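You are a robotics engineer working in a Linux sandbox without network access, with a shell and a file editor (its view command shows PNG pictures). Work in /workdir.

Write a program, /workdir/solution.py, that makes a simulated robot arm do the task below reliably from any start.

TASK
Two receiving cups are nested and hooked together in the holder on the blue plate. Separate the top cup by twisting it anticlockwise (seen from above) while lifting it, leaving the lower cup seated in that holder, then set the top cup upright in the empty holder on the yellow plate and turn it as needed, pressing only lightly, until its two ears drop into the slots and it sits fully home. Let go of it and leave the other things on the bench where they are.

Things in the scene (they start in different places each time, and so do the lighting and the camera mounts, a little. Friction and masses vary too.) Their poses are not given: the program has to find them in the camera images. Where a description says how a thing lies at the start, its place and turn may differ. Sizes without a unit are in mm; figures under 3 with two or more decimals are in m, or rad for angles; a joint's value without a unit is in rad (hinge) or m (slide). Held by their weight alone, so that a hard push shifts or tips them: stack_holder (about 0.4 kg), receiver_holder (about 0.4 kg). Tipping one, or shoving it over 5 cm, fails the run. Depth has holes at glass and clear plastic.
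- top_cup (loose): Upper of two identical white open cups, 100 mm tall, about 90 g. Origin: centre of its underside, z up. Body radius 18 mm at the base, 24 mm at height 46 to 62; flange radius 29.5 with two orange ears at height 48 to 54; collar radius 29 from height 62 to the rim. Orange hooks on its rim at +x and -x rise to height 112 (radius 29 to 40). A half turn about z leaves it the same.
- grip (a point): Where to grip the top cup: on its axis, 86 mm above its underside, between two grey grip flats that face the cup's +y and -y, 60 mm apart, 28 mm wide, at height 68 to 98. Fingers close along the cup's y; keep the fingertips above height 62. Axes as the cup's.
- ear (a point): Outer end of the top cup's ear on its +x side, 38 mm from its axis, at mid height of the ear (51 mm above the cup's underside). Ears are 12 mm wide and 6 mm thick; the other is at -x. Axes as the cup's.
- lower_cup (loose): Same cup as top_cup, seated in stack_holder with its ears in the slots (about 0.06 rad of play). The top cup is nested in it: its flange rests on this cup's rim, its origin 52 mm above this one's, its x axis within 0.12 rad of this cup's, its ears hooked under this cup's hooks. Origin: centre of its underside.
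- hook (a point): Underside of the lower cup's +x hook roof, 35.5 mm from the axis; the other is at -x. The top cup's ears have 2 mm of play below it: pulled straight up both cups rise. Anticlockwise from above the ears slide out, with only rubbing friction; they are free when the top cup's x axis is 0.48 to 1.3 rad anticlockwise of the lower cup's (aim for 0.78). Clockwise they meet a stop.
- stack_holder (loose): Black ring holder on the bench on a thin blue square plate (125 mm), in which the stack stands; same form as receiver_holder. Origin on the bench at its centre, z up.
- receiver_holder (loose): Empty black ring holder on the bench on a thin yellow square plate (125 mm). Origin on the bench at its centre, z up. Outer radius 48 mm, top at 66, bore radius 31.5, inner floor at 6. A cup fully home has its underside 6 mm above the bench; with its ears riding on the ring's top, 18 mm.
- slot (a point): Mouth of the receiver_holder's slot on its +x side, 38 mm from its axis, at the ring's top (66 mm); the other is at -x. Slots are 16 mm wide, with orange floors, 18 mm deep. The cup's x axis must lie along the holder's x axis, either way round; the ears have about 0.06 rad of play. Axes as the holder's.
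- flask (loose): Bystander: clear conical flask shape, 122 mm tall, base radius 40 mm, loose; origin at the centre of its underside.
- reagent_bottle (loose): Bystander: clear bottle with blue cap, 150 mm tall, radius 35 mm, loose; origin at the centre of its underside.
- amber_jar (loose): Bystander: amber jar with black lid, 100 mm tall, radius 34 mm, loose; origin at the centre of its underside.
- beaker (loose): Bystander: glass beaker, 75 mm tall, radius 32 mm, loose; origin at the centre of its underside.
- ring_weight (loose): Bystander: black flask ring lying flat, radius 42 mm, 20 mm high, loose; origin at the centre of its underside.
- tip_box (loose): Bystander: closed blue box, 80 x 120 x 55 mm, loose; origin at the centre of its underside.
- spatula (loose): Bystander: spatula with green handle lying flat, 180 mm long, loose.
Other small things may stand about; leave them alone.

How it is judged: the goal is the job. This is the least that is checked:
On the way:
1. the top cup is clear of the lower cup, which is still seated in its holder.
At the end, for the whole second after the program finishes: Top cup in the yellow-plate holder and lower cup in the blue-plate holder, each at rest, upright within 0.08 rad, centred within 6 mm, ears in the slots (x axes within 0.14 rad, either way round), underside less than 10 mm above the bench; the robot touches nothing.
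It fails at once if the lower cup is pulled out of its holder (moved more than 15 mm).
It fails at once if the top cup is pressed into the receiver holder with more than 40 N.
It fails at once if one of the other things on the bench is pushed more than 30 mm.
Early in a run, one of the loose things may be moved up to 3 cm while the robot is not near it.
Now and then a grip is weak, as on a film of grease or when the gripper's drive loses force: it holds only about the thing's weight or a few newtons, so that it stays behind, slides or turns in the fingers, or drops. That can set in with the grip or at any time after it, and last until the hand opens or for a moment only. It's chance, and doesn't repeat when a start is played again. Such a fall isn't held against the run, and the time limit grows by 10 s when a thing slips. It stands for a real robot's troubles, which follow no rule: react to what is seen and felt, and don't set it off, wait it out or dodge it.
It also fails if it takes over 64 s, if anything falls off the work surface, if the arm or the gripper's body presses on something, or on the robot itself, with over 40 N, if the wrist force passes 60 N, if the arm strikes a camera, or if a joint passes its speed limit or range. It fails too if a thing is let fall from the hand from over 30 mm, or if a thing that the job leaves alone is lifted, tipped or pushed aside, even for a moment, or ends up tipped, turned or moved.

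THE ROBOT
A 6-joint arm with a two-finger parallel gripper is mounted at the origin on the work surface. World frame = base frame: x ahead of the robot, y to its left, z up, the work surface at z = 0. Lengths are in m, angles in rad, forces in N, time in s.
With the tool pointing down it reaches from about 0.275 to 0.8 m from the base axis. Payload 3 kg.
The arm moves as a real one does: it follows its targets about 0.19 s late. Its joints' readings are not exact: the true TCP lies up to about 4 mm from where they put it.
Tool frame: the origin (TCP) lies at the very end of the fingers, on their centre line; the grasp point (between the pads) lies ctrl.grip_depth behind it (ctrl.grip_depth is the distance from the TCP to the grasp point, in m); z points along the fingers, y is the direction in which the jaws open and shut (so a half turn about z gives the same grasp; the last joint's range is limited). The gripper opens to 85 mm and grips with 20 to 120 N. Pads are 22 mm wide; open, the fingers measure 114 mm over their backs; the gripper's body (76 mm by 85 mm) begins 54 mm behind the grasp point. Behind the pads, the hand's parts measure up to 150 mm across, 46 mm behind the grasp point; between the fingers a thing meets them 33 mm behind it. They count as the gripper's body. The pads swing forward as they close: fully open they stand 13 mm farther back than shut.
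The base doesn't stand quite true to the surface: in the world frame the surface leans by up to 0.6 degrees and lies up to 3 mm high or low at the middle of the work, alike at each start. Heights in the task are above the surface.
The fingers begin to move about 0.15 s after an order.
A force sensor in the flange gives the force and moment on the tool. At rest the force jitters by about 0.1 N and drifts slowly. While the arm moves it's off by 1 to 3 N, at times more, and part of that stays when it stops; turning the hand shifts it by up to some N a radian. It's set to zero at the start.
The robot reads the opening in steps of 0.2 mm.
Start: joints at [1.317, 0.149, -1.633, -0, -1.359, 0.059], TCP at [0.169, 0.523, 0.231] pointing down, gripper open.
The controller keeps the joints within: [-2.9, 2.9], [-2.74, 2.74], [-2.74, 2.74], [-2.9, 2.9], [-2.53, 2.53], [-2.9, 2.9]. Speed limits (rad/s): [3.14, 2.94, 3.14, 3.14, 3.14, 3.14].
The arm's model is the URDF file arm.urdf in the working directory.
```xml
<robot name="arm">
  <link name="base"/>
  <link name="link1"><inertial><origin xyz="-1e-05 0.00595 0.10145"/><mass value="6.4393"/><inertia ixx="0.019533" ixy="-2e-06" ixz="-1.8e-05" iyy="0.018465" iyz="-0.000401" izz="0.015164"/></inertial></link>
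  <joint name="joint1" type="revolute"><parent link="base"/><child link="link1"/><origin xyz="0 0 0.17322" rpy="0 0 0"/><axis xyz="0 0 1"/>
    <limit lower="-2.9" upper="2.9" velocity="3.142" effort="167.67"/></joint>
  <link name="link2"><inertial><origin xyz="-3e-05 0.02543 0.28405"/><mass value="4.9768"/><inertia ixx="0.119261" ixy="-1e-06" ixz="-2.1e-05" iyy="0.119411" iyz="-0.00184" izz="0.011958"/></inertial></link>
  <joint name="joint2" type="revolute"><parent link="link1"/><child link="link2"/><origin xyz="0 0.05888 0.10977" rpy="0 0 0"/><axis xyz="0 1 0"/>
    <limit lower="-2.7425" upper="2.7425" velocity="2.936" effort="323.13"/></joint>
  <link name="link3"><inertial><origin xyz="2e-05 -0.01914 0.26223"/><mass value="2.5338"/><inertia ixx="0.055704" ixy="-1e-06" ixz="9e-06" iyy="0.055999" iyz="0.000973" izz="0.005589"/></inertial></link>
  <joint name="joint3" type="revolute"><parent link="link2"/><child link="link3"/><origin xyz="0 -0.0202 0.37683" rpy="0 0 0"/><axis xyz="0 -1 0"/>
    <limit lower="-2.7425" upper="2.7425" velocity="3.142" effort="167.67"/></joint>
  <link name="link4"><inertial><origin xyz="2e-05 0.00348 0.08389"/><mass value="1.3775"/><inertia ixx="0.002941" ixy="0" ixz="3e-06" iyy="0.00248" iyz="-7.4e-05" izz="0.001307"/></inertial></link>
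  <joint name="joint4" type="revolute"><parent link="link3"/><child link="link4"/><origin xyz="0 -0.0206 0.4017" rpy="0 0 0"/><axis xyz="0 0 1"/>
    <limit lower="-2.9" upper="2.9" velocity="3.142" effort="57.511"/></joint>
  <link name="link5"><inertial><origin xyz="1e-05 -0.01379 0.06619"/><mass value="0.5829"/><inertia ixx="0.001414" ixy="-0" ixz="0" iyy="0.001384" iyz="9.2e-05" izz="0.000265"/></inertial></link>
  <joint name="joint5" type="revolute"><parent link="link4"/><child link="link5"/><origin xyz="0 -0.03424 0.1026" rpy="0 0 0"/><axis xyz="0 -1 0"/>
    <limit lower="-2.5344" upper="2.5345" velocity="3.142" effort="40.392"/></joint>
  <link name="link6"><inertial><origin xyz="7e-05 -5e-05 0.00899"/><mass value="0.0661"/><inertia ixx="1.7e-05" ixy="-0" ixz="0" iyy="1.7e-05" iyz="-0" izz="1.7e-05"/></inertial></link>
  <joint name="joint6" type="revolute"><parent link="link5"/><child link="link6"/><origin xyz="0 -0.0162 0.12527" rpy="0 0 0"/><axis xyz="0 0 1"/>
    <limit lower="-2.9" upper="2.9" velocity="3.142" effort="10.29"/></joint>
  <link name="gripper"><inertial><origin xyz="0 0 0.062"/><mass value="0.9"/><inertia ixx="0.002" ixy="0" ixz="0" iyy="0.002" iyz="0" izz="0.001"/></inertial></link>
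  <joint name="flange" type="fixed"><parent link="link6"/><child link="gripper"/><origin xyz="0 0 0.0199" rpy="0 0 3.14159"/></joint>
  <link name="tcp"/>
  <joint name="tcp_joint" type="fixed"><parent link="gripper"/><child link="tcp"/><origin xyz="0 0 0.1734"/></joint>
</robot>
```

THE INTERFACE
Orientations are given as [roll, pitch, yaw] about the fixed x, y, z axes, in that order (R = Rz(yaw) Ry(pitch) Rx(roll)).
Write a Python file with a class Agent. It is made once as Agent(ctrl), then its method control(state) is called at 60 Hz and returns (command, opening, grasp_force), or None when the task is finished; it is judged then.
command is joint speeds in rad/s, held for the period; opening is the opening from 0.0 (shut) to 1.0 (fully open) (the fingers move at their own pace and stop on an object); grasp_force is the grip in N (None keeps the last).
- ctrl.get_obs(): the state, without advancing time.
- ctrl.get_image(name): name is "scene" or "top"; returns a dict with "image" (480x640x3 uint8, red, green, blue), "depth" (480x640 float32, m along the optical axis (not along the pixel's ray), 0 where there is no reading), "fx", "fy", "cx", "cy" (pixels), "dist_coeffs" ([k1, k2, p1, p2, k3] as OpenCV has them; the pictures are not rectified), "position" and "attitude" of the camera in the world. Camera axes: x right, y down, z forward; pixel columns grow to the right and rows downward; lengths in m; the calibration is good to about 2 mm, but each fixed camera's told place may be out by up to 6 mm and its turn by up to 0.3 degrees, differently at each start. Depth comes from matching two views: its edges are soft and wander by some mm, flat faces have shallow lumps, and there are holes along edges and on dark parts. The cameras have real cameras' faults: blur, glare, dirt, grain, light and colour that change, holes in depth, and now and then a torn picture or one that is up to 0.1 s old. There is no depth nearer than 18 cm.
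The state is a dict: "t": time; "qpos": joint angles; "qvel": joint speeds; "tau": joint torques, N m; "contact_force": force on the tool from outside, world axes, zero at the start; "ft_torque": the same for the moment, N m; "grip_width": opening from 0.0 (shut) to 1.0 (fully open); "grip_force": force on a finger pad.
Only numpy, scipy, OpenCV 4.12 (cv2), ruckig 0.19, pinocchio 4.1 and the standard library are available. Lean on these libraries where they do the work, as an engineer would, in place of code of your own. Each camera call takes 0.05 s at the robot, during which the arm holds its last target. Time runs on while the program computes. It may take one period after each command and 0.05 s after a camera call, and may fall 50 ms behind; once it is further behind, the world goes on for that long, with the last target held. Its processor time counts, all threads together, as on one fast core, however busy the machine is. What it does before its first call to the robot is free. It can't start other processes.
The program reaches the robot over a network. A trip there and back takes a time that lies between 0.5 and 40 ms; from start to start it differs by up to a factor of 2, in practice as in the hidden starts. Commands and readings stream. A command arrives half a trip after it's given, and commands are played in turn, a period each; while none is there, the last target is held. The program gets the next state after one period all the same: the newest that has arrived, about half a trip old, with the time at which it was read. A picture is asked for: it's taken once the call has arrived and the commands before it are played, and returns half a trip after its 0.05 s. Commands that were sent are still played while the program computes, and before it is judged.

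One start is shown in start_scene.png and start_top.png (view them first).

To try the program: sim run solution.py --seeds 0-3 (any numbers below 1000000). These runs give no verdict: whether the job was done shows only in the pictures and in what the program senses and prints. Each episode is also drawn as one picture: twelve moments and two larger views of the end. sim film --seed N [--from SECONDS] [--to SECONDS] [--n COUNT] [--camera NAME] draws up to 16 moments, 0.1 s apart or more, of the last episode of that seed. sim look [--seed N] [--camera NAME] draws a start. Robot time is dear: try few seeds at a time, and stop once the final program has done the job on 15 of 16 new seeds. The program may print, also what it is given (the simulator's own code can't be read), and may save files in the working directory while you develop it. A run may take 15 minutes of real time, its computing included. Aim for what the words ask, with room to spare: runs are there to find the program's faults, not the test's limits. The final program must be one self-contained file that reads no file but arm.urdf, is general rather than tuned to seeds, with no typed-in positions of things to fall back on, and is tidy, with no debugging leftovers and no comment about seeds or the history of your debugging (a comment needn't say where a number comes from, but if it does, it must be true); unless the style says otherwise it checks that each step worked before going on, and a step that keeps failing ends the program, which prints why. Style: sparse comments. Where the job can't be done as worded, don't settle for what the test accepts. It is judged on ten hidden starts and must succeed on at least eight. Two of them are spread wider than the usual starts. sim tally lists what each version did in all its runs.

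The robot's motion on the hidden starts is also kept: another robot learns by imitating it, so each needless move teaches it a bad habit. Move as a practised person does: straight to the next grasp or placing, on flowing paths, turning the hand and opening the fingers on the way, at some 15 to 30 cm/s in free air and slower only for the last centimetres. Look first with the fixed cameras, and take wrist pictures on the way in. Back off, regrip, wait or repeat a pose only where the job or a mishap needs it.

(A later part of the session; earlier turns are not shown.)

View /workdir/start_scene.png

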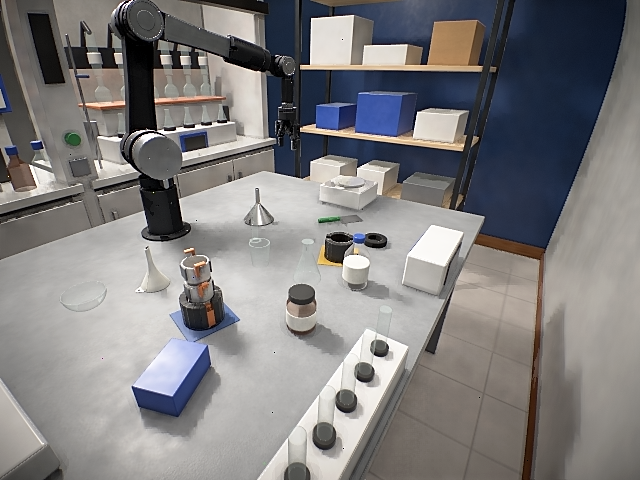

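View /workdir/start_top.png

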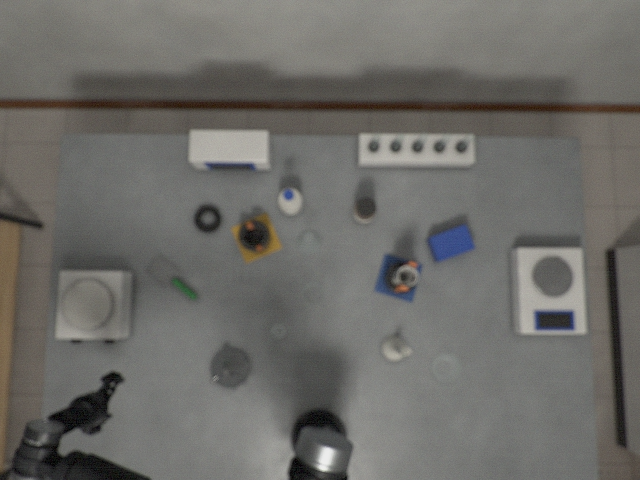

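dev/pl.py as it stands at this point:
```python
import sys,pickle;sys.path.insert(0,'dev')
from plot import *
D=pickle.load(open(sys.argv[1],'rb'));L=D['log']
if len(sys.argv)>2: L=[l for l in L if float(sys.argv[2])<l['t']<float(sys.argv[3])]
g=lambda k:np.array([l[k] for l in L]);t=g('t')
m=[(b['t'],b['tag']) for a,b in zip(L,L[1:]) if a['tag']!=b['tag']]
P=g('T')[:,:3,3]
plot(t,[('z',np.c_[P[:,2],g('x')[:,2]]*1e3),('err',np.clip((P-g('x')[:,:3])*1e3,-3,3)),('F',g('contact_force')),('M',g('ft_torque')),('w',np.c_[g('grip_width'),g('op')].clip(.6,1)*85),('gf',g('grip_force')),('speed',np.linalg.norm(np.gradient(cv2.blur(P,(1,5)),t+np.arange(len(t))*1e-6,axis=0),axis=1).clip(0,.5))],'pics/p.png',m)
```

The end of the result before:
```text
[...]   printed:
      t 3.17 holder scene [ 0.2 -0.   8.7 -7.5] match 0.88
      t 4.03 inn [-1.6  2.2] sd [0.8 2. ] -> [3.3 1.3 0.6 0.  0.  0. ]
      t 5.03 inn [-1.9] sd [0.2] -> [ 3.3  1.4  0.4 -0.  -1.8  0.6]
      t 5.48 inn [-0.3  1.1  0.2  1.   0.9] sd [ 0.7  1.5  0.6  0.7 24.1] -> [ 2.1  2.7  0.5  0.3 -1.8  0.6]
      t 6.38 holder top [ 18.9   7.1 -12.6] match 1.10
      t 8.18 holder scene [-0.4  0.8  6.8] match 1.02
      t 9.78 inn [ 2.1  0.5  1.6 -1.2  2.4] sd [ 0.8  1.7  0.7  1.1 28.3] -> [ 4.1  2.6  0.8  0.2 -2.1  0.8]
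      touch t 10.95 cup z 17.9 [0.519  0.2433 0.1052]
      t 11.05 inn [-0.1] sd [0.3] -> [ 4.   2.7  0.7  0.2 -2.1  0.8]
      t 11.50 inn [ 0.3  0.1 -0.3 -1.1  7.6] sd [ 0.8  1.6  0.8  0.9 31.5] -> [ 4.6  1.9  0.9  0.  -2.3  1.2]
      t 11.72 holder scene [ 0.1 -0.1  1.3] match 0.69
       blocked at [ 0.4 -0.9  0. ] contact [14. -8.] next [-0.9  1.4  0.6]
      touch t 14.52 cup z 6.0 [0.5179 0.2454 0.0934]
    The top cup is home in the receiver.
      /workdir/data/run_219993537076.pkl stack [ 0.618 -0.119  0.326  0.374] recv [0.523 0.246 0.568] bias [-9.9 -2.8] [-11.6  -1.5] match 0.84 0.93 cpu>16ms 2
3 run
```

```bash
cd /workdir; python3 dev/pl.py data/run_219993659907.pkl 8.5 16;cp pics/p.png pics/p2.png; python3 dev/pl.py data/run_219993736203.pkl 8.5 16
```

View /workdir/pics/p2.png

View /workdir/pics/p.png

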